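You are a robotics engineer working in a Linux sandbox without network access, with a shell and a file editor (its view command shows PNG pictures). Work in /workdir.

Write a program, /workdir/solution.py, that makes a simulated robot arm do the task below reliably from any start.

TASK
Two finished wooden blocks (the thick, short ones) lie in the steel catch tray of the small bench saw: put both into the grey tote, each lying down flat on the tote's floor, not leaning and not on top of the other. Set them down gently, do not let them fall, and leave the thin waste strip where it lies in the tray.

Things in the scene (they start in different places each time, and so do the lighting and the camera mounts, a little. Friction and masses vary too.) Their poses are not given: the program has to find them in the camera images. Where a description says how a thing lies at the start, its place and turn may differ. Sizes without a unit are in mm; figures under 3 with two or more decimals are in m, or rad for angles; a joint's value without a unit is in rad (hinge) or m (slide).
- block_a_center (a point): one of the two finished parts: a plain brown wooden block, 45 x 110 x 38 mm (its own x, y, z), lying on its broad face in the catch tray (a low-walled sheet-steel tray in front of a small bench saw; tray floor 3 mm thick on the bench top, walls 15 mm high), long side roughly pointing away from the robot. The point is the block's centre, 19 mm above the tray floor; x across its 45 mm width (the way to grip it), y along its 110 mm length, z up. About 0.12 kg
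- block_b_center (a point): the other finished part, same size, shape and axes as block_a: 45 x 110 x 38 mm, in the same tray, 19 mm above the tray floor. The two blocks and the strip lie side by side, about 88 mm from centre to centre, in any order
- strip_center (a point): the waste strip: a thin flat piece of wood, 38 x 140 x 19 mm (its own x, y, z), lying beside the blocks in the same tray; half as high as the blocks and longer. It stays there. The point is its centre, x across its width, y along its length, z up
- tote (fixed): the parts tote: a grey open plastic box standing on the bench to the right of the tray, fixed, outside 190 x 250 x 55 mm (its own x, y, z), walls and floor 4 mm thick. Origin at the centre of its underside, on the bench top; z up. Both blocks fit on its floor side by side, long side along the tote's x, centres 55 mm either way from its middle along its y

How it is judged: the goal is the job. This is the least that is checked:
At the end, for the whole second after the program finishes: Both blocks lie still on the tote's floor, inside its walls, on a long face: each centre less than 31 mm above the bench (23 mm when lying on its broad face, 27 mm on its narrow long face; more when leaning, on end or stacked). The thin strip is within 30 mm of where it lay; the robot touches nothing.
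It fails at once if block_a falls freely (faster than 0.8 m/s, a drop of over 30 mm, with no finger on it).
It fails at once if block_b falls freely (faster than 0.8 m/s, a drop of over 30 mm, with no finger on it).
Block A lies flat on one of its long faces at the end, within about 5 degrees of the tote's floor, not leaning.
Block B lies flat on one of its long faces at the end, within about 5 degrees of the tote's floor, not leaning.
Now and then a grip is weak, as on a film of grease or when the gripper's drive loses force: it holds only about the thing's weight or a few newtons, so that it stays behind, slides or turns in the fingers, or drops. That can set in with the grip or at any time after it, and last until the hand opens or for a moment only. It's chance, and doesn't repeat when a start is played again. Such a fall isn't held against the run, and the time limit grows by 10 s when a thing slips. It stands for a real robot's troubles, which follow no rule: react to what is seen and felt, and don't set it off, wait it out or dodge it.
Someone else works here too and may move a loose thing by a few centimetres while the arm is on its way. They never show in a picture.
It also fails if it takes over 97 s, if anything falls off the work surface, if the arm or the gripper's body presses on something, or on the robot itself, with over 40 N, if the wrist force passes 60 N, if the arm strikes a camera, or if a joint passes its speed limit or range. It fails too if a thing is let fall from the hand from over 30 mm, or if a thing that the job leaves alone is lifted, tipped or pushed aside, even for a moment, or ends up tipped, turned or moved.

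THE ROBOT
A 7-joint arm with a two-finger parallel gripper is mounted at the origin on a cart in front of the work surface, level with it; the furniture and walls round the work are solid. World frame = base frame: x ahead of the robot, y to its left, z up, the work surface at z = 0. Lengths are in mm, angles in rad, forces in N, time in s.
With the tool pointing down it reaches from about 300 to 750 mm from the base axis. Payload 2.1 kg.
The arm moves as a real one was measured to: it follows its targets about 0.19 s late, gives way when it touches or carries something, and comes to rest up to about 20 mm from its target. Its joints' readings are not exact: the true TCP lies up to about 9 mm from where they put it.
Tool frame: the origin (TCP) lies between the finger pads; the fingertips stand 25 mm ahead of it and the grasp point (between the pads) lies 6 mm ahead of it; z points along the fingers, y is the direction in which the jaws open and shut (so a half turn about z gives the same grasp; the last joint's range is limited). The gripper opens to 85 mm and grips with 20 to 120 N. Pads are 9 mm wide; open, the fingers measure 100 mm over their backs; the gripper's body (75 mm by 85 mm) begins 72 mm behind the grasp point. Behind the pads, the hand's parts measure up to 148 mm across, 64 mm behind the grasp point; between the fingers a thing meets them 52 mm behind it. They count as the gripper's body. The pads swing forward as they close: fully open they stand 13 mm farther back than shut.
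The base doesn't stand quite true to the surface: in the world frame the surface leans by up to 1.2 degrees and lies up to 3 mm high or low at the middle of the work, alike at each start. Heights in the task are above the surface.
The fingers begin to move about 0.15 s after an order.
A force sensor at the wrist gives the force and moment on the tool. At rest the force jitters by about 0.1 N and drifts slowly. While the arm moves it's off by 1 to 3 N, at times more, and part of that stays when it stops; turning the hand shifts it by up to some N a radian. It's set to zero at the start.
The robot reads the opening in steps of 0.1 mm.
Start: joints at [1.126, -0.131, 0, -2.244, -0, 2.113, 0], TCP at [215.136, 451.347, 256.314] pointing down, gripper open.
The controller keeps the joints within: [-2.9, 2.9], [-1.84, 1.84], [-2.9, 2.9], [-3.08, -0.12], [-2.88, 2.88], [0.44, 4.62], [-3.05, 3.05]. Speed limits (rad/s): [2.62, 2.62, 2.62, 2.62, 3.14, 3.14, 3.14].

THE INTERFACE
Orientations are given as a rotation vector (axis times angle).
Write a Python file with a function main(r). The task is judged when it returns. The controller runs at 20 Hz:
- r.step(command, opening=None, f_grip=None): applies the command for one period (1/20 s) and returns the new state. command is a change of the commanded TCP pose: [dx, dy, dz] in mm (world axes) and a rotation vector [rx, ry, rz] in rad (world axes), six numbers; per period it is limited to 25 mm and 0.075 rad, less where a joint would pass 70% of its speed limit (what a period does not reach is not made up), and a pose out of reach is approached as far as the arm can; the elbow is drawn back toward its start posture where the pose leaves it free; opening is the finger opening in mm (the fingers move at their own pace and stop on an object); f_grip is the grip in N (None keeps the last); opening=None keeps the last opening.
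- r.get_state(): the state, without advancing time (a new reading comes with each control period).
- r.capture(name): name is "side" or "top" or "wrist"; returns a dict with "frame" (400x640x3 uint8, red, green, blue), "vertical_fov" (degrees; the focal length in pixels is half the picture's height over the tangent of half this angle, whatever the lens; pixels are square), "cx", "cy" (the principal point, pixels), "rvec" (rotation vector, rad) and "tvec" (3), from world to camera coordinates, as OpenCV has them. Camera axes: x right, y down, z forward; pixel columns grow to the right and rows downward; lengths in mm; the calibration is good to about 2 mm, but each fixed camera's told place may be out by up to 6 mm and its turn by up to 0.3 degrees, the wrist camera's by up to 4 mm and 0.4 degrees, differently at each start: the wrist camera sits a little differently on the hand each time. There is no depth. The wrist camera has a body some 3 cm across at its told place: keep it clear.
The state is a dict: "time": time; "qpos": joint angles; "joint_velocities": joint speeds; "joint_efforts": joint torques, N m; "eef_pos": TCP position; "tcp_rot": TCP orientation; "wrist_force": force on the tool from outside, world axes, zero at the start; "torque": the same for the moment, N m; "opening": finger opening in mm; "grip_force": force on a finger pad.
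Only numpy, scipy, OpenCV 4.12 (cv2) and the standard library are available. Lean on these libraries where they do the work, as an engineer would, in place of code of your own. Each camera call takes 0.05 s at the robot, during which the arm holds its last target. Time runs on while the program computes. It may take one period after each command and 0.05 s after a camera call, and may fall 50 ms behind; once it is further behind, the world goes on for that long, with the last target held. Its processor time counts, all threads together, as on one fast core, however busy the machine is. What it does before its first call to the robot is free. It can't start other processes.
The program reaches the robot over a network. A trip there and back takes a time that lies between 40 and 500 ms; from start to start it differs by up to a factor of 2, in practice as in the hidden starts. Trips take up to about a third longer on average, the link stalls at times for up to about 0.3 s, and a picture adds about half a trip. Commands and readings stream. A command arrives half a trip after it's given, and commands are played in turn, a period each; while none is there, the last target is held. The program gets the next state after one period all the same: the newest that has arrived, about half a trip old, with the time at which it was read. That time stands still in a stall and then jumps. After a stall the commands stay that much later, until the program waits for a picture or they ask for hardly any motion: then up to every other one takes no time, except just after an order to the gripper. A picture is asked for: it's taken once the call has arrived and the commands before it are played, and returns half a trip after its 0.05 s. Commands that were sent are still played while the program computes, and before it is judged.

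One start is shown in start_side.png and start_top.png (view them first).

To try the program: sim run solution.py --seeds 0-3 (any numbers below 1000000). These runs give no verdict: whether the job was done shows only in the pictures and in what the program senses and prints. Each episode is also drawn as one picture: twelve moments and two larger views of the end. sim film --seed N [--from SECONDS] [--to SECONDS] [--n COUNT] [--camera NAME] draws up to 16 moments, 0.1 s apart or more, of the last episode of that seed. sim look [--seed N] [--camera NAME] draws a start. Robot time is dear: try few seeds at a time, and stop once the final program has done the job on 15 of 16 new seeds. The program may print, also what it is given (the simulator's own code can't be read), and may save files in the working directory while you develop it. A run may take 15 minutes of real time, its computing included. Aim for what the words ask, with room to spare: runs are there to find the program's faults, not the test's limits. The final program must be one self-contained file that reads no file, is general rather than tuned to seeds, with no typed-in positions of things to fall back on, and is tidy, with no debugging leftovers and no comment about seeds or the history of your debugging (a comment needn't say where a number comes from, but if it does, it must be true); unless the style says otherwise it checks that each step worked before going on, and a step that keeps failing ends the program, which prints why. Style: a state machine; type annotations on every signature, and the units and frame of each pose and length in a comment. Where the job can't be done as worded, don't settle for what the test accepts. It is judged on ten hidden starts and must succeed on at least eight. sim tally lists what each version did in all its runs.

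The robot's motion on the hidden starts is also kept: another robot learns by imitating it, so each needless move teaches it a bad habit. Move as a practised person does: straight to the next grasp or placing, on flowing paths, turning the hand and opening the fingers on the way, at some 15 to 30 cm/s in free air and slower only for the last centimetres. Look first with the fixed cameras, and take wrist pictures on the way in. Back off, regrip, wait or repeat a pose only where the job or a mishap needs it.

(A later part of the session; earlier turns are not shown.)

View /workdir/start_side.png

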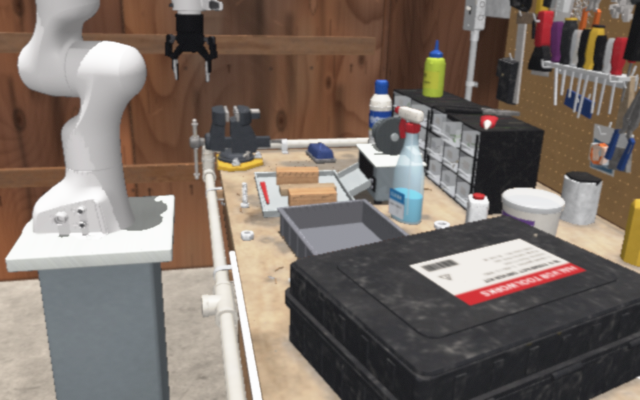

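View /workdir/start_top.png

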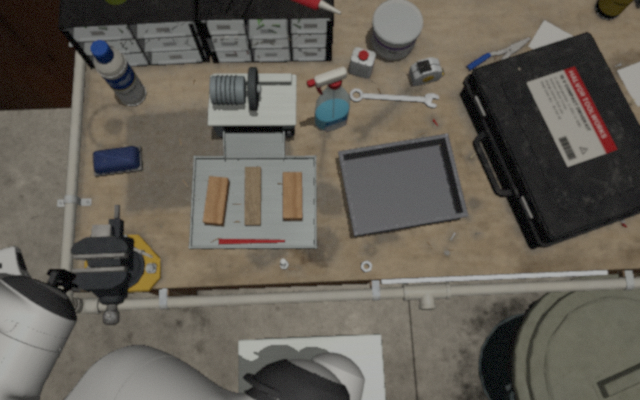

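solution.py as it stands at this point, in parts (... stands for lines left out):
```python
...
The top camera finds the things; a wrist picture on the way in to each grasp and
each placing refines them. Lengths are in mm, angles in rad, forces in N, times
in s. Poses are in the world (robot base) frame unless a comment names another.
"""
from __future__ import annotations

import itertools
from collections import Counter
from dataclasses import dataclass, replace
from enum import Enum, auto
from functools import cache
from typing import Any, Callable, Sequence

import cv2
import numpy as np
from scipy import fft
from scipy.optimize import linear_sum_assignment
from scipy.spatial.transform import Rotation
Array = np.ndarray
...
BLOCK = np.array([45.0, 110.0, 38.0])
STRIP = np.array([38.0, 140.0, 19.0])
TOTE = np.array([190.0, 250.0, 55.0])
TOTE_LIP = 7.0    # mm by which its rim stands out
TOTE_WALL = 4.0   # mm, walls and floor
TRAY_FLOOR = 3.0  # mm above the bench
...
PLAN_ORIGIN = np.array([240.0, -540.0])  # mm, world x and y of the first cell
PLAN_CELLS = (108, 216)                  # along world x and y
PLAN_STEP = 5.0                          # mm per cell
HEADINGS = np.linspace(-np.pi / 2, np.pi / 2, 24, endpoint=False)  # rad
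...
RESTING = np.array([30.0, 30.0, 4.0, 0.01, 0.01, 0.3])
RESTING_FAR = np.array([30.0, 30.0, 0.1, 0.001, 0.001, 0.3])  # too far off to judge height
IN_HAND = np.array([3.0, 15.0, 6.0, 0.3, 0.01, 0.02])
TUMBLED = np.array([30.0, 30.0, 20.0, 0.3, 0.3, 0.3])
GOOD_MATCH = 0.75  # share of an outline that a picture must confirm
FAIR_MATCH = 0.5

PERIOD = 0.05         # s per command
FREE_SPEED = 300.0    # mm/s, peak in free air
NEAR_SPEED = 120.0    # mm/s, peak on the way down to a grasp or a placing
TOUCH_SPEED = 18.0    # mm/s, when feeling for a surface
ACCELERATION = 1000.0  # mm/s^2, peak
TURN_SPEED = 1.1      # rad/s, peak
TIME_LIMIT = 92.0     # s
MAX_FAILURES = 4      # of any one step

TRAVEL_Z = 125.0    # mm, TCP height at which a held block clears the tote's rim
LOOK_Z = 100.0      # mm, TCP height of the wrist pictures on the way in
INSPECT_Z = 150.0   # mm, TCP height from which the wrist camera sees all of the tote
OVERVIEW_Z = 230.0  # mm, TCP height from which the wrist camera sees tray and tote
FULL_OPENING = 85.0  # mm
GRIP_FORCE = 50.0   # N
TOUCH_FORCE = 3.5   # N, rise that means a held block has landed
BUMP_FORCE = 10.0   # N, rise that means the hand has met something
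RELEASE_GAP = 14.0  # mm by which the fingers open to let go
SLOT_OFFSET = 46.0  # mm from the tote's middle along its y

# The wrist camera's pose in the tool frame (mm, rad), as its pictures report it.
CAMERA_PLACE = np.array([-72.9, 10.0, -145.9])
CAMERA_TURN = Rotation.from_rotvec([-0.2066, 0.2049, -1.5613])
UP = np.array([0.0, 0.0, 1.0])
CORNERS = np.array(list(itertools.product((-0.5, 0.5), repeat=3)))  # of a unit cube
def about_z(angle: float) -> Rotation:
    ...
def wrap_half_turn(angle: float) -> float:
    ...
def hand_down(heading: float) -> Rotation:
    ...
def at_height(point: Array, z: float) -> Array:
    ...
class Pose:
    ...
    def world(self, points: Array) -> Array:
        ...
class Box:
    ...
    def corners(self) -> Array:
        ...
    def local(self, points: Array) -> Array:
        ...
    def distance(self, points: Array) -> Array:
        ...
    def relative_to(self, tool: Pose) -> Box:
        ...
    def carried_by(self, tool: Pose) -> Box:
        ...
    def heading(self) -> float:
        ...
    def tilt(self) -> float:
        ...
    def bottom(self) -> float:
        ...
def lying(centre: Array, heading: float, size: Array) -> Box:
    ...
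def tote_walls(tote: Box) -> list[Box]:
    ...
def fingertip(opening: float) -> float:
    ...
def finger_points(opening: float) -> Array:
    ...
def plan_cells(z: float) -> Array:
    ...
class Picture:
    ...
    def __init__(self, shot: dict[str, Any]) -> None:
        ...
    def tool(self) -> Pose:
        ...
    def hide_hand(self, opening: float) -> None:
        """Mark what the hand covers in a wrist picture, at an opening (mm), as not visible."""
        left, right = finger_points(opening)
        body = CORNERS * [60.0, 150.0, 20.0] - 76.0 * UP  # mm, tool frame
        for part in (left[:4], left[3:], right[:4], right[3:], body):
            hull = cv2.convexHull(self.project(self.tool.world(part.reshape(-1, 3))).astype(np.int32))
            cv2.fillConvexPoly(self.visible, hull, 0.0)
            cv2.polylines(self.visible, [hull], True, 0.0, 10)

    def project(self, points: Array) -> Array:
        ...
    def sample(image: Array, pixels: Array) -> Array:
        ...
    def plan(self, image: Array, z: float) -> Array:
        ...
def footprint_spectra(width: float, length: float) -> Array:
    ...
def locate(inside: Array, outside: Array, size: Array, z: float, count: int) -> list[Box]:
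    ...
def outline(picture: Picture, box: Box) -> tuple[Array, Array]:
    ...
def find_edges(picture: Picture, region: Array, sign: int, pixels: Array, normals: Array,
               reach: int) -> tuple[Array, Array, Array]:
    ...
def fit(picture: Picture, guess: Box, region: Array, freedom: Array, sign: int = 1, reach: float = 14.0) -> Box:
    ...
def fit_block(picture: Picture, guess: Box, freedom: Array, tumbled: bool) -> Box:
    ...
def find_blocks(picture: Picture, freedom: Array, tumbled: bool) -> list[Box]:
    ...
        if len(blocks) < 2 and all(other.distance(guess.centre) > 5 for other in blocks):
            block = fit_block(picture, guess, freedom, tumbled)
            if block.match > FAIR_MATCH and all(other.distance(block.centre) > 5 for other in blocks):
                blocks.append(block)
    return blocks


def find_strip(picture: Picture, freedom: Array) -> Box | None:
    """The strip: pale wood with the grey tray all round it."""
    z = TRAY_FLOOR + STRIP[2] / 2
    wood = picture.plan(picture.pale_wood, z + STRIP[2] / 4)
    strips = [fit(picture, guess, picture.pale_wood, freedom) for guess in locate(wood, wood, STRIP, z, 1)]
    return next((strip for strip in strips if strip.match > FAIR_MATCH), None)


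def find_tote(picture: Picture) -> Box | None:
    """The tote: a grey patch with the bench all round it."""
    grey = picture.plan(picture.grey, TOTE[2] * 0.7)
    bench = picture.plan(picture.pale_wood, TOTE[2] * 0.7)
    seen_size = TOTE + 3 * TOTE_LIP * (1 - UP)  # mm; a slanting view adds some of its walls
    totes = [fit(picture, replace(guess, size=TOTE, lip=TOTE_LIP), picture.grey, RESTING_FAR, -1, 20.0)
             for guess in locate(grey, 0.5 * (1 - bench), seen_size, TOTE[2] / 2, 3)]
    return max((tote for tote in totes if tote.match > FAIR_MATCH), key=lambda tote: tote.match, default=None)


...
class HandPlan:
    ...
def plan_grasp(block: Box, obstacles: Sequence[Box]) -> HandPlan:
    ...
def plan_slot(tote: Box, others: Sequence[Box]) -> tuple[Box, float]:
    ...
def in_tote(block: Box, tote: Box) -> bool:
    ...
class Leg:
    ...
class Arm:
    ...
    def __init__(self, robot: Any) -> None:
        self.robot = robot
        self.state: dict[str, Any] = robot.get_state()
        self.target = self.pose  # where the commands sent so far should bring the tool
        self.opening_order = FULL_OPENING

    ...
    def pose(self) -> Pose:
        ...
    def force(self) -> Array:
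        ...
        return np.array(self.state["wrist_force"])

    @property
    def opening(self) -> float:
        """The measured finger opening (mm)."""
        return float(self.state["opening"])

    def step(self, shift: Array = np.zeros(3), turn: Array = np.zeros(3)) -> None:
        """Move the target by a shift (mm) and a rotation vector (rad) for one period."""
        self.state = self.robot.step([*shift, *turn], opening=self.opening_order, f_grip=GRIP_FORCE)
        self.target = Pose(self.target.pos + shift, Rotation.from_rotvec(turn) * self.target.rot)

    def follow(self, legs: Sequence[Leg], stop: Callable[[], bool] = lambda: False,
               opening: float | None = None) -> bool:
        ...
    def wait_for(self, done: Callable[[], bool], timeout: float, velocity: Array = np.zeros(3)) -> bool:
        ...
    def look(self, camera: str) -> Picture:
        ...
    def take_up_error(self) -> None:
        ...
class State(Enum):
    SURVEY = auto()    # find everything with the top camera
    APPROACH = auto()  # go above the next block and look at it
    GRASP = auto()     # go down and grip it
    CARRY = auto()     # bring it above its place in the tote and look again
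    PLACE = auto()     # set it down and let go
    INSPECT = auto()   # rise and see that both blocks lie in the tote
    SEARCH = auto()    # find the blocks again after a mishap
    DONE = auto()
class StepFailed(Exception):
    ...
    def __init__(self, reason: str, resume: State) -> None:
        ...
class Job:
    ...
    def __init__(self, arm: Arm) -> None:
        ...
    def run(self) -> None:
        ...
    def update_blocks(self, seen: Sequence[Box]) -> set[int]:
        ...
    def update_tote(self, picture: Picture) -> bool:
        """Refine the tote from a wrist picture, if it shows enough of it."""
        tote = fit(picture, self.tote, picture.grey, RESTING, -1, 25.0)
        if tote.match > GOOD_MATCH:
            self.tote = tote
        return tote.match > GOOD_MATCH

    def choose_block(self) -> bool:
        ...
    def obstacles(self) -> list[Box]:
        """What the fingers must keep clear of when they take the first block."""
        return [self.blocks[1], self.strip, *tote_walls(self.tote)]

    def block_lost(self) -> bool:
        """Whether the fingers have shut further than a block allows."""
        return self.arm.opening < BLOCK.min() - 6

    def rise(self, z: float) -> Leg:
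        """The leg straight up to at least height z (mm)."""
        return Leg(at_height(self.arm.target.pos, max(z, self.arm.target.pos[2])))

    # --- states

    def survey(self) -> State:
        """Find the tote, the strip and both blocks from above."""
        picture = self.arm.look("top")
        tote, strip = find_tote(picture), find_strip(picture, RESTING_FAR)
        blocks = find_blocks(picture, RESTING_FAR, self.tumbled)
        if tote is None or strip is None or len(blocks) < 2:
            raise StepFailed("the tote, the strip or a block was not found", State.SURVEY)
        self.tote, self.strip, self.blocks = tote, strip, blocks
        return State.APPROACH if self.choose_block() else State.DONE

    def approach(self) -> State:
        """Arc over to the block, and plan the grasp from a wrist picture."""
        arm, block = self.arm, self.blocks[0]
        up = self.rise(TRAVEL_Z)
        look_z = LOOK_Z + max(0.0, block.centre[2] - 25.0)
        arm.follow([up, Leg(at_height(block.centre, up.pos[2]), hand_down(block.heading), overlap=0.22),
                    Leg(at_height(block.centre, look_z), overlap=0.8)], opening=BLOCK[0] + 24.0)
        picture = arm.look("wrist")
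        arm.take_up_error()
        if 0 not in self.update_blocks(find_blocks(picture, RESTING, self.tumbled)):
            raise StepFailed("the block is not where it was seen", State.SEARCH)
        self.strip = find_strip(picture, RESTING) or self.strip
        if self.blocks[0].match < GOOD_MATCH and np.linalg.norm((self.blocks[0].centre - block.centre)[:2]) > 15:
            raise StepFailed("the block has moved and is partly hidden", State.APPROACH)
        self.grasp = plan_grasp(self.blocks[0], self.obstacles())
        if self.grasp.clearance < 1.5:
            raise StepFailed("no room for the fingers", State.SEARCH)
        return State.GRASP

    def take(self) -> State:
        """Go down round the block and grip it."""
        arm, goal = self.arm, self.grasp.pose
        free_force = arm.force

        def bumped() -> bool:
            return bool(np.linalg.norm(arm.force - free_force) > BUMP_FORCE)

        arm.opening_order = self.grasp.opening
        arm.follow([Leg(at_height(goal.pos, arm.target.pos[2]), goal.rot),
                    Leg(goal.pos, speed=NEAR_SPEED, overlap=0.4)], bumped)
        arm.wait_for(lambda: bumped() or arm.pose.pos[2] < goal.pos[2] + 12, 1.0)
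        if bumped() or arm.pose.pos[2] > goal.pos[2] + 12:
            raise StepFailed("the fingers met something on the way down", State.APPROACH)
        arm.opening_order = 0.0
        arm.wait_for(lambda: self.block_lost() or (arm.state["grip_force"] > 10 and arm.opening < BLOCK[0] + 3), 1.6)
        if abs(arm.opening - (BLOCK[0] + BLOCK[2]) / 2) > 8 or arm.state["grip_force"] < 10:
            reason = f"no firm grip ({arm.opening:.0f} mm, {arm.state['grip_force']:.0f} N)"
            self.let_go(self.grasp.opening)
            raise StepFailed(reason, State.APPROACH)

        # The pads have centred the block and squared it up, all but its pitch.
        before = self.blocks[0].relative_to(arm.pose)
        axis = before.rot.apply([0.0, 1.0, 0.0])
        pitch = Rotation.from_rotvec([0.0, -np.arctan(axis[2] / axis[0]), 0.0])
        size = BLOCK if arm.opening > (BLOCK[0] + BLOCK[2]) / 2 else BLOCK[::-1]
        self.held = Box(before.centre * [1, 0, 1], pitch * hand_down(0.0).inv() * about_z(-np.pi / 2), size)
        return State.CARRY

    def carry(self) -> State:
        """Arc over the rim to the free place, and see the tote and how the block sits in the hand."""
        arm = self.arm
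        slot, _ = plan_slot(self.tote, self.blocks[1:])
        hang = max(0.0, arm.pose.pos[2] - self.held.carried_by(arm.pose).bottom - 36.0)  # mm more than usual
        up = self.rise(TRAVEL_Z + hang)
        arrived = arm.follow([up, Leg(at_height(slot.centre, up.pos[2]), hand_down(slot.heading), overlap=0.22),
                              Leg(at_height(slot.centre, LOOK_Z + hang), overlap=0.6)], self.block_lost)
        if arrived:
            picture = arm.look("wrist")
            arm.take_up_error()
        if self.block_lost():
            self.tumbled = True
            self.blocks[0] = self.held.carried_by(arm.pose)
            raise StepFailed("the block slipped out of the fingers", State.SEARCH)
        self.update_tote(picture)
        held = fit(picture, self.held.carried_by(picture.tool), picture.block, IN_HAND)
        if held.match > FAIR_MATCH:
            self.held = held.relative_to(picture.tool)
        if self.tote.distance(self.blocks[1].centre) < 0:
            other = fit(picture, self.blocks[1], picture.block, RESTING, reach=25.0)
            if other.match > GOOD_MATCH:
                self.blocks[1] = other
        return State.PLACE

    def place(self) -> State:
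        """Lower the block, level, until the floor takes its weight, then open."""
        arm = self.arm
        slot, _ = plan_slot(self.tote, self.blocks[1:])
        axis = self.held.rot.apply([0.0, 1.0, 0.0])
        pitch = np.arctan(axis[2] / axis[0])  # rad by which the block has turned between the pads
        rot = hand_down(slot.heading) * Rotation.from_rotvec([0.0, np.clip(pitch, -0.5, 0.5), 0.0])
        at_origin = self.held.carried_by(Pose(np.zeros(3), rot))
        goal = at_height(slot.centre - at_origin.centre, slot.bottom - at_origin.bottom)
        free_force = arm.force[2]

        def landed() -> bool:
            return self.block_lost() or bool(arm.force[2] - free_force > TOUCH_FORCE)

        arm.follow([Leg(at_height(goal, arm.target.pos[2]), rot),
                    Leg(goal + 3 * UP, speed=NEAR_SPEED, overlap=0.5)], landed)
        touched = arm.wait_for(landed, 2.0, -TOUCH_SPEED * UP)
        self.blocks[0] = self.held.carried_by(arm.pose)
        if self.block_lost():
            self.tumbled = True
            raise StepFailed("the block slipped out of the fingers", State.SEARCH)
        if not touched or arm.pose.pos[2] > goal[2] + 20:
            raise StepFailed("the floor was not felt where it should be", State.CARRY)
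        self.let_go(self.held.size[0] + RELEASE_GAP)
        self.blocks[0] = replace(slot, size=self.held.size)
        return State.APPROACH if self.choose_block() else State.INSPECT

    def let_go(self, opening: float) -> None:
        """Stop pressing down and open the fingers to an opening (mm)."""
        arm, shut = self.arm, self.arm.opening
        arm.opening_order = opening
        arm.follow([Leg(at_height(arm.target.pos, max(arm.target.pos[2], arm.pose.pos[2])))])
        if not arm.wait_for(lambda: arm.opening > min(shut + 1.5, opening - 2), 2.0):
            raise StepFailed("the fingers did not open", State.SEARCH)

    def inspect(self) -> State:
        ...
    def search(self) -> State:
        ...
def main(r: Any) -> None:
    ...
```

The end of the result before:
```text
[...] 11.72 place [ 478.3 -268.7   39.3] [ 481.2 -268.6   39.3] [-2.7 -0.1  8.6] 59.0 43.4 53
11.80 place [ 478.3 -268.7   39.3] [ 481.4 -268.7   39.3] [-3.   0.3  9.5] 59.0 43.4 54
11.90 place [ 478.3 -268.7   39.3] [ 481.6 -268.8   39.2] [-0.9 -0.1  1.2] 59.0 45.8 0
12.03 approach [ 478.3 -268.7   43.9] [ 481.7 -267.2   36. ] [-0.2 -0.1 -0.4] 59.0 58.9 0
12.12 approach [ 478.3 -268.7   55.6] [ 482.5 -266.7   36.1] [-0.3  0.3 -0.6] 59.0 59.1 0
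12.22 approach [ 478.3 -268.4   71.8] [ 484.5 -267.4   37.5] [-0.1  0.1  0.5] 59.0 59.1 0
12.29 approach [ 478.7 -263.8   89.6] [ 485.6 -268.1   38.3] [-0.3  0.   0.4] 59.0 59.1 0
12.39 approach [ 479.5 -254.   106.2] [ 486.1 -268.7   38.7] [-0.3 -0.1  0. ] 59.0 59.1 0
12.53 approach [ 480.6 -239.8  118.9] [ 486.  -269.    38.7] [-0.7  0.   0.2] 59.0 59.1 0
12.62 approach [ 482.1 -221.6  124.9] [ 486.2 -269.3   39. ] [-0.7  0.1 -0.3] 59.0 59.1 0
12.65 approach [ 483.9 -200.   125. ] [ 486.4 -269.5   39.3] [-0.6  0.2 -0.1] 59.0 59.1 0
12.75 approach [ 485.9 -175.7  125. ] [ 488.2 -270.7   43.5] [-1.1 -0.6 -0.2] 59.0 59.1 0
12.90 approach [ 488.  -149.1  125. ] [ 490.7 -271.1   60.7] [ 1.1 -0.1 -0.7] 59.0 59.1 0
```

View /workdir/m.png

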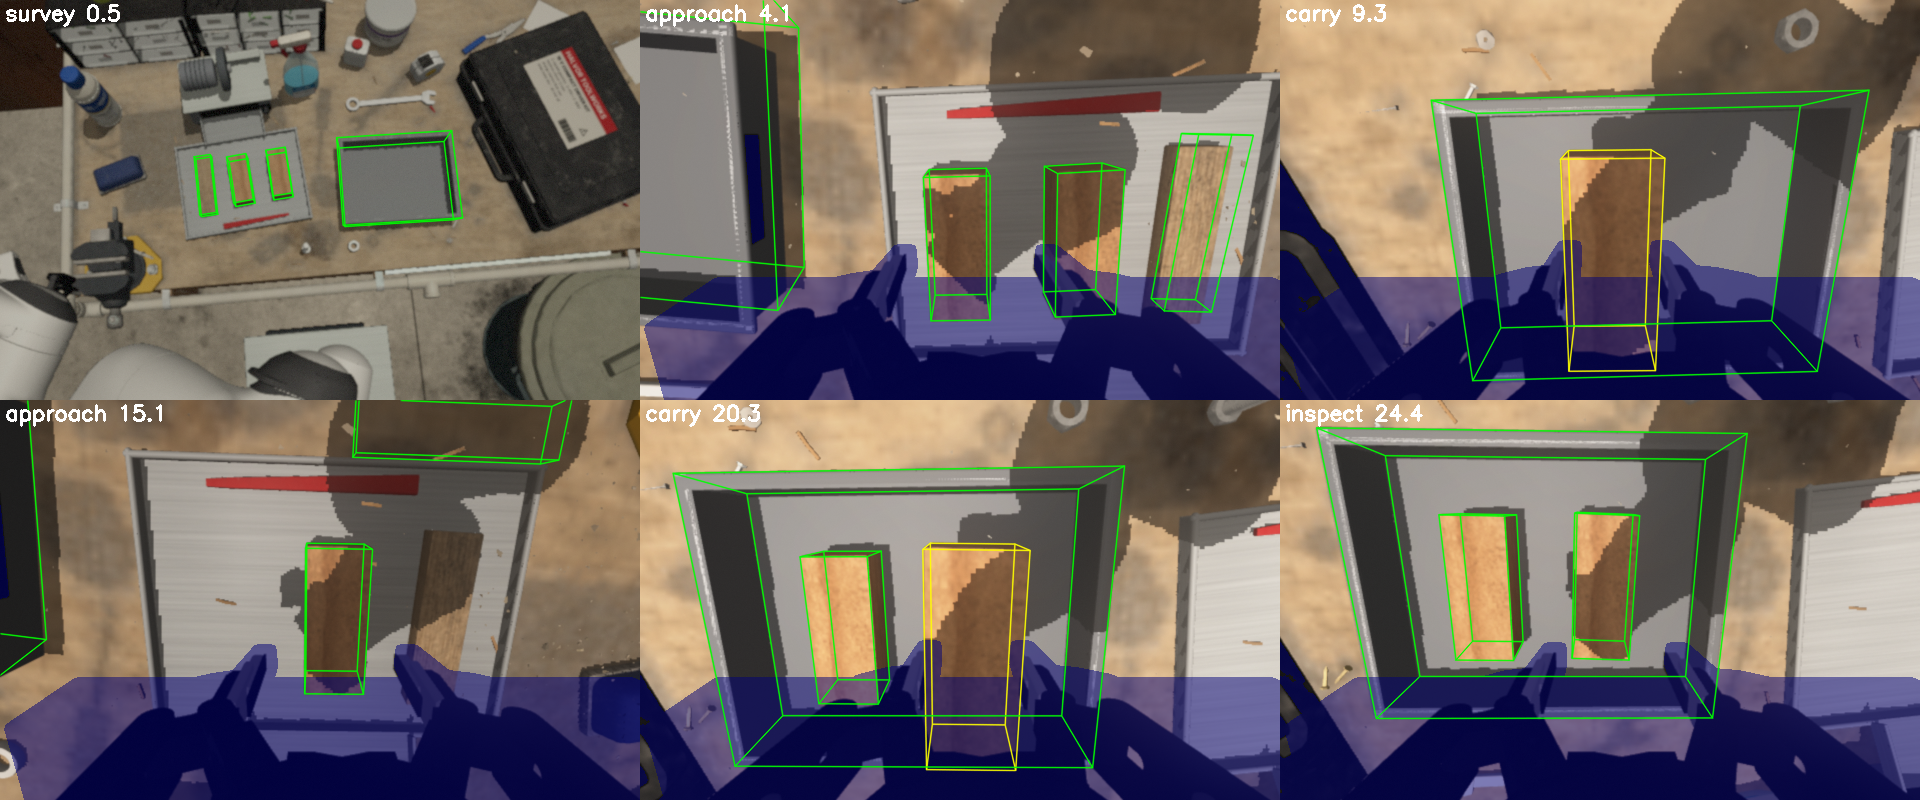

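```bash
cd /workdir; python3 - <<'E'
s=open('solution.py').read()
def rep(a,b):
    global s
    assert a in s,a
    s=s.replace(a,b)
rep('CORNERS * [60.0, 150.0, 20.0] - 76.0 * UP','CORNERS * [28.0, 150.0, 20.0] - 80.0 * UP')
a=s.index('def find_strip');b=s.index('def find_tote')
s=s[:a]+'''def find_strip(picture: Picture, freedom: Array, near: Sequence[Box], within: float) -> Box | None:
    """The strip: pale wood with the grey tray all round it, within a distance (mm) of some known things."""
    z = TRAY_FLOOR + STRIP[2] / 2
    wood = picture.plan(picture.pale_wood, z + STRIP[2] / 4)
    close = np.any([box.distance(plan_cells(z)) < within for box in near], axis=0)
    strips = [fit(picture, guess, picture.pale_wood, freedom) for guess in locate(wood * close, wood, STRIP, z, 2)]
    return max((strip for strip in strips if strip.match > FAIR_MATCH), key=lambda strip: strip.match, default=None)


'''+s[b:]
rep('''        tote, strip = find_tote(picture), find_strip(picture, RESTING_FAR)
        blocks = find_blocks(picture, RESTING_FAR, self.tumbled)
''','''        tote, blocks = find_tote(picture), find_blocks(picture, RESTING_FAR, self.tumbled)
        strip = find_strip(picture, RESTING_FAR, blocks, 150.0) if blocks else None
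''')
rep('find_strip(picture, RESTING) or','find_strip(picture, RESTING, [self.strip], 55.0) or')
rep('picture.grey, RESTING, -1, 25.0','picture.grey, RESTING, -1, 32.0')
rep('TOUCH_SPEED = 18.0','TOUCH_SPEED = 25.0')
rep('TOUCH_FORCE = 3.5 ','TOUCH_FORCE = 2.5 ')
rep('from collections import Counter','from collections import Counter, deque')
rep('''        self.opening_order = FULL_OPENING
''','''        self.opening_order = FULL_OPENING  # mm
        self.heights: deque[tuple[float, float]] = deque(maxlen=20)  # recent times (s) and TCP heights (mm)
''')
rep('''    def step(self''','''    @property
    def stalled(self) -> bool:
        """Whether the tool has all but stopped moving up or down."""
        now, z = self.state["time"], self.state["eef_pos"][2]
        speeds = [abs(z - old_z) / (now - then) for then, old_z in self.heights if now - then > 0.12]  # mm/s
        return bool(speeds) and speeds[-1] < 10.0

    def step(self''')
rep('''        self.target = Pose(self.target.pos + shift''','''        self.heights.append((self.state["time"], self.state["eef_pos"][2]))
        self.target = Pose(self.target.pos + shift''')
rep('return self.arm.opening < BLOCK.min() - 6','return self.arm.opening < BLOCK.min() - 8')
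a=s.index('        arm.opening_order = self.grasp.opening');b=s.index('        # The pads have')
s=s[:a]+'''        def gripped() -> bool:
            return bool(arm.state["grip_force"] > GRIP_FORCE / 4 and arm.opening < BLOCK[0] + 3)

        arm.opening_order = self.grasp.opening
        if arm.follow([Leg(at_height(goal.pos, arm.target.pos[2]), goal.rot),
                       Leg(goal.pos, speed=NEAR_SPEED, overlap=0.4)], bumped) and not arm.wait_for(bumped, 0.1):
            arm.opening_order = 0.0
            arm.wait_for(lambda: bumped() or self.block_lost() or gripped(), 1.6)
        if bumped() or self.block_lost() or arm.pose.pos[2] > goal.pos[2] + 12:
            self.let_go(self.grasp.opening)
            raise StepFailed("the fingers missed the block or met something", State.APPROACH)
        if not gripped():
            self.let_go(self.grasp.opening)
            raise StepFailed("the grip is weak or askew", State.APPROACH)

'''+s[b:]
rep('arm.opening > (BLOCK[0] + BLOCK[2]) / 2 else','arm.opening > BLOCK[2] + 2 else')
rep('''            self.tumbled = True
            self.blocks[0] = self.held.carried_by(arm.pose)
            raise StepFailed("the block slipped out of the fingers", State.SEARCH)
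''','''            raise self.dropped()
''')
rep('''        self.blocks[0] = self.held.carried_by(arm.pose)
        if self.block_lost():
            self.tumbled = True
            raise StepFailed("the block slipped out of the fingers", State.SEARCH)
''','''        if self.block_lost():
            raise self.dropped()
''')
rep('''    def rise(self''','''    def dropped(self) -> StepFailed:
        """Note where the held block was lost, and say how to go on."""
        self.tumbled = True
        lost = self.held.carried_by(self.arm.pose)
        if np.linalg.norm((lost.centre - self.blocks[0].centre)[:2]) < 30:
            return StepFailed("the block stayed behind", State.APPROACH)
        self.blocks[0] = lost
        return StepFailed("the block slipped out of the fingers", State.SEARCH)

    def rise(self''')
rep('''            return self.block_lost() or bool(arm.force[2] - free_force > TOUCH_FORCE)
''','''            push = arm.force[2] - free_force
            resting = arm.stalled and arm.pose.pos[2] < goal[2] + 20 and push > TOUCH_FORCE
            return bool(resting or push > BUMP_FORCE or self.block_lost())
''')
rep('''        """Stop pressing down and open the fingers to an opening (mm)."""
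        arm, shut = self.arm, self.arm.opening
        arm.opening_order = opening
        arm.follow([Leg(at_height(arm.target.pos, max(arm.target.pos[2], arm.pose.pos[2])))])
        if not arm.wait_for(lambda: arm.opening > min(shut + 1.5, opening - 2), 2.0):
''','''        """Open the fingers to an opening (mm), stop pressing down and begin to draw the hand up."""
        arm, shut = self.arm, self.arm.opening

        def opened() -> bool:
            return arm.opening > min(shut + 1.5, opening - 2)

        arm.opening_order = opening
        arm.follow([self.rise(arm.pose.pos[2])])
        if not (arm.wait_for(opened, 0.5, 40.0 * UP) or arm.wait_for(opened, 1.5)):
''')
open('solution.py','w').write(s)
E
python3 mk.py; sim run dbg.py --seeds 20-27 | grep -v drawn
```

```text
seed 20: ran (25.0 s, 0.14 s of it while the program computed)
  peaks (forces smoothed over 0.04 s; joint_speed as a share of its limit): {'wrist_N': 14.44, 'joint_speed': 0.24}
  printed:
      0.5 survey   tcp[214.8 450.6 253.9] F[0.1 0.  0. ] o85.4 g0 [420.1 147.7  22. ] h0.08 t0.00 m1.00 w45 | [414.4 238.4  22. ] h0.21 t0.00 m1.00 w45 tote [ 424.6 -280.1   27.5] h-1.43 t0.00 m1.00 w190
      3.4 approach tcp[416.3 143.8  96.5] F[ 0.6 -0.1 -0.2] o69.0 g0 [428.9 152.1  25.2] h0.10 t0.00 m1.00 w45 | [421.6 244.3  23.3] h0.24 t0.00 m1.00 w45 cl12 op69
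      5.1 take     tcp[428.6 153.5  42.2] F[ 0.8 -0.2  0.1] o43.2 g52 err[-0.3  1.4  4.1]
      8.5 carry    tcp[ 426.  -317.9  106.6] F[ 0.5 -0.2 -1.8] o43.2 g53  tote [ 429.2 -281.    27.4] h-1.41 t0.01 m0.93 w190 held [-0.4  0.5 15. ] h-0.01 t0.00 m1.00 w45
     10.9 place    tcp[ 443.2 -326.6   40.8] F[ 0.2 -0.4  1.5] o49.2 g0 Fmax 13.7
     14.6 approach tcp[422.4 238.3  96.8] F[ 0.4 -0.1 -0.5] o69.0 g0 [423.7 242.9  25.4] h0.23 t0.00 m1.00 w45 | [ 436.7 -326.4   22.9] h0.17 t0.00 m0.00 w45 cl12 op69
     16.2 take     tcp[427.6 243.   39.1] F[ 0.5  0.3 -0.4] o43.4 g52 err[3.9 0.1 0.7]
     19.8 carry    tcp[ 421.2 -229.4   96.8] F[ 0.9 -0.1 -1.4] o43.4 g52  tote [ 432.4 -280.8   29.9] h-1.41 t0.02 m0.99 w190 held [-4.2  0.4 11.5] h0.00 t0.01 m1.00 w45
     22.0 place    tcp[ 432.2 -235.4   37.3] F[ 0.5 -0.5  0.6] o50.6 g0 Fmax 9.2
     23.5 inspect  tcp[ 442.3 -237.4  152.4] F[ 0.8 -0.3  0. ] o59.1 g0 [ 428.1 -238.5   27.5] h0.15 t0.00 m1.00 w45 | [ 446.  -328.8   27.8] h0.16 t0.00 m1.00 w45
    Both blocks lie flat in the tote.
    d/r_28.89_18626.pkl
seed 21: ran (23.5 s, 0.22 s of it while the program computed)
  peaks (forces smoothed over 0.04 s; joint_speed as a share of its limit): {'wrist_N': 11.16, 'joint_speed': 0.25}
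  printed:
      0.4 survey   tcp[214.8 450.7 253.9] F[ 0.1 -0.1 -0. ] o85.4 g0 [481.1  40.7  22. ] h-0.00 t0.00 m1.00 w45 | [497.2 129.   22. ] h0.00 t0.00 m1.00 w45 tote [ 517.  -210.9   27.5] h1.45 t0.00 m1.00 w190
      3.9 approach tcp[476.7  38.2  96.3] F[-0.2 -0.2 -0.8] o69.0 g0 [480.   32.4  24.5] h0.01 t0.00 m1.00 w45 | [497.2 129.   22. ] h0.00 t0.00 m1.00 w45 cl12 op69
      5.6 take     tcp[479.2  34.1  40. ] F[-0.6  0.4 -0.2] o43.3 g53 err[-0.8  1.6  2.6]
      8.3 carry    tcp[ 505.9 -252.8  101.8] F[ 0.3 -0.1 -1.9] o43.3 g52  tote [ 514.5 -221.    28.8] h1.48 t0.01 m1.00 w190 held [ 0.2  0.2 14.5] h-0.01 t0.01 m1.00 w45
     10.5 place    tcp[ 514.  -264.6   40.5] F[ 0.1 -0.2  0.3] o49.3 g0 Fmax 45.8
     13.5 approach tcp[502.1 129.8 105.2] F[-0.   0.2 -0.5] o69.0 g0 [495.3 119.9  25.1] h0.02 t0.00 m1.00 w45 | [ 510.1 -266.8   24.3] h-0.09 t0.00 m0.00 w45 cl12 op69
     15.3 take     tcp[495.7 118.4  34.7] F[ 0.5  0.2 -0.7] o43.6 g51 err[ 0.4 -1.5 -3.5]
     18.1 carry    tcp[ 514.1 -176.6   93.3] F[-0.2 -0.3 -2. ] o43.6 g52  tote [ 517.  -221.6   29.8] h1.47 t0.01 m1.00 w190 held [-0.3  0.4  7.6] h-0.00 t0.01 m1.00 w45
     20.4 place    tcp[ 524.9 -174.6   33.9] F[ 0.2 -0.5  1.1] o48.4 g0 Fmax 10.6
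     22.0 inspect  tcp[ 536.4 -174.5  152.2] F[ 0.  -0.1  0.8] o59.1 g0 [ 516.4 -266.9   25. ] h-0.10 t0.00 m0.99 w45 | [ 524.  -176.4   27.5] h-0.11 t0.00 m0.98 w45
    Both blocks lie flat in the tote.
    d/r_-9.79_18626.pkl
seed 22: ran (22.22 s, 0.19 s of it while the program computed)
  peaks (forces smoothed over 0.04 s; joint_speed as a share of its limit): {'wrist_N': 16.44, 'joint_speed': 0.32}
  printed:
      0.2 survey   tcp[214.8 450.7 253.9] F[-0.   0.1  0. ] o85.4 g0 [474.7 -35.3  22. ] h-0.27 t0.00 m1.00 w45 | [489.6  53.4  22. ] h-0.09 t0.00 m1.00 w45 tote [ 396.9 -264.6   27.5] h-1.47 t0.00 m1.00 w190
      3.9 approach tcp[470.  -36.9  98.3] F[ 0.1  1.  -0.6] o69.0 g0 [483.3 -34.9  20.9] h-0.26 t0.00 m1.00 w45 | [496.8  56.2  17.9] h-0.07 t0.00 m1.00 w45 cl12 op69
      5.8 take     tcp[481.7 -32.6  37.4] F[0.2 0.2 1. ] o43.4 g51 err[-1.5  2.3  3.4]
      8.5 carry    tcp[ 396.6 -305.2  102.7] F[-0.3  0.2 -2. ] o43.4 g51  tote [ 404.2 -267.9   24.2] h-1.45 t0.01 m0.84 w190 held [ 1.3  0.  13.1] h-0.01 t0.00 m1.00 w45
     10.3 place    tcp[ 413.2 -313.3   36.7] F[-0.3 -0.5  1.2] o45.8 g0 Fmax 9.2
     13.1 approach tcp[497.3  55.1 101.5] F[-0.4  0.2 -1.3] o69.0 g0 [498.2  54.1  21.6] h-0.08 t0.00 m1.00 w45 | [ 409.8 -313.6   19.7] h0.12 t0.00 m0.00 w45 cl12 op69
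     14.7 take     tcp[501.7  52.7  32.3] F[ 0.8  0.5 -0.2] o43.7 g51 err[ 3.5 -1.3 -2.3]
     17.4 carry    tcp[ 401.8 -223.7   95.6] F[-0.2  0.2 -2.4] o43.7 g51  tote [ 407.2 -268.5   25.4] h-1.45 t0.01 m1.00 w190 held [-4.2  0.   7.6] h0.00 t0.00 m1.00 w45
     19.4 place    tcp[ 406.1 -220.4   30.7] F[-0.2  0.1 -0. ] o52.2 g0 Fmax 8.2
     20.7 inspect  tcp[ 416.9 -222.3  144.8] F[-0.3  0.5  0.6] o59.1 g0 [ 400.8 -222.9   24.9] h0.11 t0.00 m0.99 w45 | [ 417.4 -314.2   23.5] h0.13 t0.00 m1.00 w45
    Both blocks lie flat in the tote.
    d/r_-8.31_18628.pkl
seed 23: ran (22.68 s, 0.21 s of it while the program computed)
  peaks (forces smoothed over 0.04 s; joint_speed as a share of its limit): {'wrist_N': 12.68, 'joint_speed': 0.24}
  printed:
      0.4 survey   tcp[214.8 450.7 253.9] F[ 0.1  0.  -0. ] o85.4 g0 [482.6  97.8  22. ] h-0.24 t0.00 m1.00 w45 | [523.3 268.4  22. ] h-0.25 t0.00 m1.00 w45 tote [ 511.6 -159.1   27.5] h1.48 t0.00 m1.00 w190
      3.5 approach tcp[478.7  94.3  96.2] F[ 0.2 -0.2 -0.6] o69.0 g0 [489.2 100.5  28.1] h-0.22 t0.00 m1.00 w45 | [526.6 274.8  28.1] h-0.22 t0.00 m1.00 w45 cl12 op69
      5.0 take     tcp[487.7 101.9  44.2] F[-0.4  0.2 -0.3] o43.1 g54 err[-1.5  1.4  3.2]
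      7.9 carry    tcp[ 502.8 -198.4  100.9] F[-0.6 -0.5 -1.2] o43.1 g53  tote [ 517.  -159.3   31.5] h1.50 t0.02 m0.99 w190 held [ 0.9  0.1 16.6] h-0.01 t0.02 m0.84 w45
      9.8 place    tcp[ 516.6 -205.4   44.3] F[-0.1 -0.6  0.7] o47.8 g0 Fmax 9.0
     13.2 approach tcp[527.1 271.  103.9] F[-0.3 -0.6 -0.1] o69.0 g0 [529.1 271.3  29.7] h-0.23 t0.00 m1.00 w45 | [ 513.9 -205.2   27. ] h-0.07 t0.00 m0.00 w45 cl12 op69
     14.8 take     tcp[532.2 270.5  45.1] F[-0.1 -0.5 -0.5] o43.2 g54 err[ 3.1 -0.7  2.4]
     17.8 carry    tcp[ 523.  -114.    99.6] F[ 0.1 -0.2 -2. ] o43.2 g54  tote [ 519.3 -159.8   32.3] h1.50 t0.02 m0.99 w190 held [-4.1 -0.1 12.6] h0.00 t0.01 m0.91 w45
     19.8 place    tcp[ 526.1 -112.2   42.7] F[-0.6 -0.9  0.3] o50.4 g0 Fmax 9.2
     21.2 inspect  tcp[ 536.6 -110.9  151.4] F[-0.4 -0.5  0.5] o59.1 g0 [ 522.1 -113.3   31. ] h-0.08 t0.00 m0.93 w45 | [ 519.9 -206.4   29.8] h-0.08 t0.00 m0.99 w45
    Both blocks lie flat in the tote.
    d/r_5.47_18622.pkl
seed 24: ran (22.94 s, 0.13 s of it while the program computed)
  peaks (forces smoothed over 0.04 s; joint_speed as a share of its limit): {'wrist_N': 12.6, 'joint_speed': 0.24}
  printed:
      0.4 survey   tcp[214.8 450.7 253.9] F[0.1 0.  0.1] o85.4 g0 [445.3  73.1  22. ] h-0.07 t0.00 m1.00 w45 | [464.6 158.5  22. ] h-0.00 t0.00 m0.94 w45 tote [ 506.4 -195.3   27.5] h1.46 t0.00 m0.93 w190
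      3.7 approach tcp[440.9  70.7  96.3] F[-0.   0.3 -0.5] o69.0 g0 [454.7  60.9  21.6] h-0.08 t0.00 m1.00 w45 | [473.4 148.8  18. ] h-0.03 t0.00 m0.96 w45 cl12 op69
      5.3 take     tcp[454.1  62.3  38.5] F[0.9 0.6 0.5] o43.4 g51 err[-0.7  1.4  3.9]
      8.0 carry    tcp[ 495.5 -238.4  103.4] F[ 0.1  0.3 -1.2] o43.4 g51  tote [ 512.6 -213.5   25.8] h1.47 t0.01 m1.00 w190 held [ 0.   3.4 15.9] h-0.01 t0.00 m1.00 w45
     10.2 place    tcp[ 513.8 -253.5   39.4] F[-0.4 -0.2  1.4] o45.8 g0 Fmax 12.4
     13.2 approach tcp[478.5 149.9  99.7] F[ 0.1  0.3 -0.2] o69.0 g0 [474.2 145.3  22.2] h-0.03 t0.00 m1.00 w45 | [ 507.9 -259.2   21.3] h-0.10 t0.00 m0.00 w45 cl12 op69
     14.9 take     tcp[474.6 143.9  35.4] F[ 1.2  0.6 -0.2] o43.5 g51 err[ 0.4 -1.4  0.2]
     17.8 carry    tcp[ 512.9 -168.2   96.6] F[ 0.2  0.4 -1.9] o43.5 g52  tote [ 514.8 -214.    27.8] h1.47 t0.01 m1.00 w190 held [-0.9  3.4 12.1] h-0.01 t0.00 m1.00 w45
     20.1 place    tcp[ 523.7 -164.2   35.3] F[ 0.5 -0.   0.5] o49.5 g0 Fmax 9.7
     21.5 inspect  tcp[ 535.1 -164.3  153. ] F[0.3 0.4 0.9] o59.1 g0 [ 516.1 -255.8   35. ] h-0.11 t0.01 m0.96 w38 | [ 522.4 -170.1   24.6] h-0.11 t0.00 m1.00 w45
    Both blocks lie flat in the tote.
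    d/r_2.32_18696.pkl
seed 25: ran (26.12 s, 0.2 s of it while the program computed)
  peaks (forces smoothed over 0.04 s; joint_speed as a share of its limit): {'wrist_N': 11.08, 'joint_speed': 0.24}
  printed:
      0.4 survey   tcp[214.8 450.7 253.9] F[ 0.1 -0.   0. ] o85.4 g0 [423.1  45.3  22. ] h0.09 t0.00 m1.00 w45 | [411.1 132.8  22. ] h0.20 t0.00 m1.00 w45 tote [ 481.1 -208.    27.5] h-1.47 t0.00 m0.96 w190
      3.6 approach tcp[418.4  43.4  97.2] F[-0.1  0.2 -0.2] o69.0 g0 [437.6  42.5  24.4] h0.11 t0.00 m1.00 w45 | [385.1 123.1  20.6] h0.21 t0.00 m0.52 w45 cl12 op69
      5.2 take     tcp[438.3  43.9  41.1] F[ 0.1  0.2 -0.8] o43.3 g52 err[0.7 1.4 3.7]
      7.9 carry    tcp[ 481.7 -248.2   99.1] F[-0.1 -0.1 -1.3] o43.3 g52  tote [ 492.3 -216.9   27.3] h-1.46 t0.01 m1.00 w190 held [ 0.4  2.9 16.9] h-0.00 t0.00 m1.00 w45
     10.2 place    tcp[ 499.9 -260.5   41.3] F[-0.2 -0.1  1. ] o48.1 g0 Fmax 11.0
     13.2 approach tcp[390.8 117.6 107.5] F[-0.2  0.4 -0.4] o69.0 g0 [426.  130.9  25.1] h0.20 t0.00 m1.00 w45 | [ 497.2 -262.7   22.8] h0.11 t0.00 m0.00 w45 cl12 op69
     15.6 take     tcp[424.5 131.9  34.9] F[0.  0.1 0.2] o49.5 g0 err[-1.5  1.  -3.1]
    15.6 s, GRASP: the fingers missed the block or met something
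     17.2 approach tcp[426.4 130.5  98.5] F[-0.4  0.3 -0.2] o69.0 g0 [428.  128.3  24.6] h0.20 t0.00 m1.00 w45 | [ 497.2 -262.7   22.8] h0.11 t0.00 m0.00 w45 cl12 op69
     18.7 take     tcp[425.9 129.2  34.8] F[ 0.2 -0.3 -1. ] o43.5 g52 err[-2.1  0.9 -2.8]
     21.3 carry    tcp[ 480.4 -168.4   96.5] F[ 0.2 -0.5 -1.7] o43.5 g51  tote [ 495.  -217.    29.6] h-1.46 t0.01 m1.00 w190 held [ 2.1  2.9 10.8] h-0.00 t0.00 m1.00 w45
     23.3 place    tcp[ 490.9 -167.5   35.6] F[-0.2 -0.2  0.8] o46.0 g0 Fmax 8.8
     24.7 inspect  tcp[ 502.3 -167.8  148.3] F[-0.5  0.2  0.4] o59.1 g0 [ 492.8 -172.6   27.6] h0.10 t0.00 m1.00 w45 | [ 503.2 -265.7   25.6] h0.09 t0.00 m0.93 w45
    Both blocks lie flat in the tote.
    d/r_16.22_18712.pkl
seed 26: ran (21.67 s, 0.18 s of it while the program computed)
  peaks (forces smoothed over 0.04 s; joint_speed as a share of its limit): {'wrist_N': 14.34, 'joint_speed': 0.24}
  printed:
      0.3 survey   tcp[214.8 450.7 254. ] F[0.1 0.  0.1] o85.4 g0 [437.6  65.6  22. ] h0.14 t0.00 m1.00 w45 | [406.6 235.5  22. ] h0.13 t0.00 m1.00 w45 tote [ 551.  -162.6   27.5] h1.47 t0.00 m0.72 w190
      3.4 approach tcp[433.2  63.1  98. ] F[ 0.3  0.4 -0.9] o69.0 g0 [453.6  60.5  22.3] h0.15 t0.00 m1.00 w45 | [419.3 233.   20.7] h0.15 t0.00 m0.96 w45 cl12 op69
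      5.0 take     tcp[453.3  62.   38. ] F[ 0.3 -0.1 -0.1] o43.4 g51 err[-0.3  1.5  2.7]
      7.5 carry    tcp[ 541.3 -206.7  101.9] F[-0.1 -0.2 -1.7] o43.4 g51  tote [ 563.2 -172.    27.6] h1.49 t0.01 m0.90 w190 held [-0.6  1.4 11.9] h-0.00 t0.00 m1.00 w45
      9.3 place    tcp[ 563.8 -213.8   39.4] F[-0.2 -0.7  0.7] o45.8 g0 Fmax 8.9
     12.6 approach tcp[424.8 233.5 102.5] F[ 0.5 -0.6  0. ] o69.0 g0 [422.2 231.3  23.5] h0.14 t0.00 m1.00 w45 | [ 559.2 -217.8   23.1] h-0.09 t0.00 m0.00 w45 cl12 op69
     14.2 take     tcp[421.4 229.8  33.4] F[0.7 0.6 0.2] o43.6 g52 err[-0.9 -1.5 -3. ]
     17.1 carry    tcp[ 561.1 -127.1   96.1] F[ 0.6 -0.1 -1. ] o43.6 g52  tote [ 564.9 -172.6   29.5] h1.49 t0.02 m1.00 w190 held [-0.1  1.3  7.4] h0.01 t0.00 m1.00 w45
     18.9 place    tcp[ 571.7 -123.4   35.1] F[-0.1 -0.   0.6] o46.1 g0 Fmax 7.9
     20.2 inspect  tcp[ 583.4 -122.6  150.1] F[ 0.4 -0.2  1.2] o59.1 g0 [ 565.5 -217.6   27.8] h-0.10 t0.00 m1.00 w45 | [ 571.6 -126.9   30.7] h-0.11 t0.00 m1.00 w45
    Both blocks lie flat in the tote.
    d/r_-18.25_18708.pkl
seed 27: ran (33.69 s, 0.38 s of it while the program computed)
  peaks (forces smoothed over 0.04 s; joint_speed as a share of its limit): {'wrist_N': 13.18, 'joint_speed': 0.25}
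  printed:
      0.5 survey   tcp[214.8 450.6 253.9] F[ 0.  -0.1  0.1] o85.4 g0 [469.1  55.1  22. ] h-0.04 t0.00 m1.00 w45 | [462. 235.  22.] h-0.06 t0.00 m1.00 w45 tote [ 571.  -179.1   27.5] h1.48 t0.00 m0.99 w190
      4.1 approach tcp[464.8  52.7  96.2] F[-0.5 -0.1 -0.2] o69.0 g0 [473.   56.7  21.7] h-0.02 t0.00 m1.00 w45 | [462.4 239.6  22.6] h-0.05 t0.00 m1.00 w45 cl12 op69
      5.9 take     tcp[472.   57.9  37.8] F[-0.2  0.2  0.2] o43.4 g52 err[-1.   1.1  3.1]
      8.8 carry    tcp[ 562.5 -221.    99.3] F[-0.1 -0.  -1.4] o44.4 g18  tote [ 572.1 -181.4   27.3] h1.50 t0.01 m0.83 w190 held [ 0.8 -1.8 14.9] h-0.01 t0.00 m1.00 w45
     11.1 place    tcp[ 572.3 -226.9   32.9] F[-0.3 -0.3  0.6] o47.2 g0 Fmax 5.7
     14.5 approach tcp[462.8 236.6 103. ] F[-0.5 -0.1 -0.4] o69.0 g0 [467.4 238.1  22.2] h-0.06 t0.00 m1.00 w45 | [ 568.9 -227.3   22.8] h-0.07 t0.00 m0.00 w45 cl12 op69
     17.2 take     tcp[471.4 237.5  36.6] F[-0.3 -0.   0.3] o50.2 g0 err[ 4.  -0.6  1.4]
    17.2 s, GRASP: the fingers missed the block or met something
     19.0 approach tcp[473.7 236.4 103.1] F[-0.4 -0.   0. ] o69.0 g0 [468.9 238.9  22.5] h-0.06 t0.00 m1.00 w45 | [ 568.9 -227.3   22.8] h-0.07 t0.00 m0.00 w45 cl12 op69
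     21.4 take     tcp[467.5 238.9  33. ] F[-0.8 -0.4  0.1] o50.8 g0 err[-1.4  0.  -2.5]
    21.4 s, GRASP: the fingers missed the block or met something
     23.2 approach tcp[468.7 238.6  98.2] F[ 0.  -0.2 -0.2] o69.0 g0 [470.  240.1  22.6] h-0.06 t0.00 m1.00 w45 | [ 568.9 -227.3   22.8] h-0.07 t0.00 m0.00 w45 cl12 op69
     24.9 take     tcp[468.7 240.4  34.8] F[-0.7 -0.1 -0.3] o43.6 g51 err[-1.3  0.2 -0.8]
     28.1 carry    tcp[ 567.8 -131.8   95.8] F[-0.4 -0.  -1.7] o43.6 g51  tote [ 574.7 -181.9   28.2] h1.50 t0.01 m1.00 w190 held [ 0.7 -1.8 10.5] h-0.00 t0.00 m0.99 w45
     30.6 place    tcp[ 579.4 -136.9   34.1] F[-0.4 -0.5  0.4] o52.1 g0 Fmax 12.7
     32.2 inspect  tcp[ 591.3 -136.4  153.4] F[-0.3 -0.1  0.3] o59.1 g0 [ 573.7 -226.6   24.1] h-0.09 t0.00 m0.99 w45 | [ 579.5 -136.5   25.4] h-0.08 t0.00 m0.99 w45
    Both blocks lie flat in the tote.
    d/r_-7.98_18756.pkl
8 run
```

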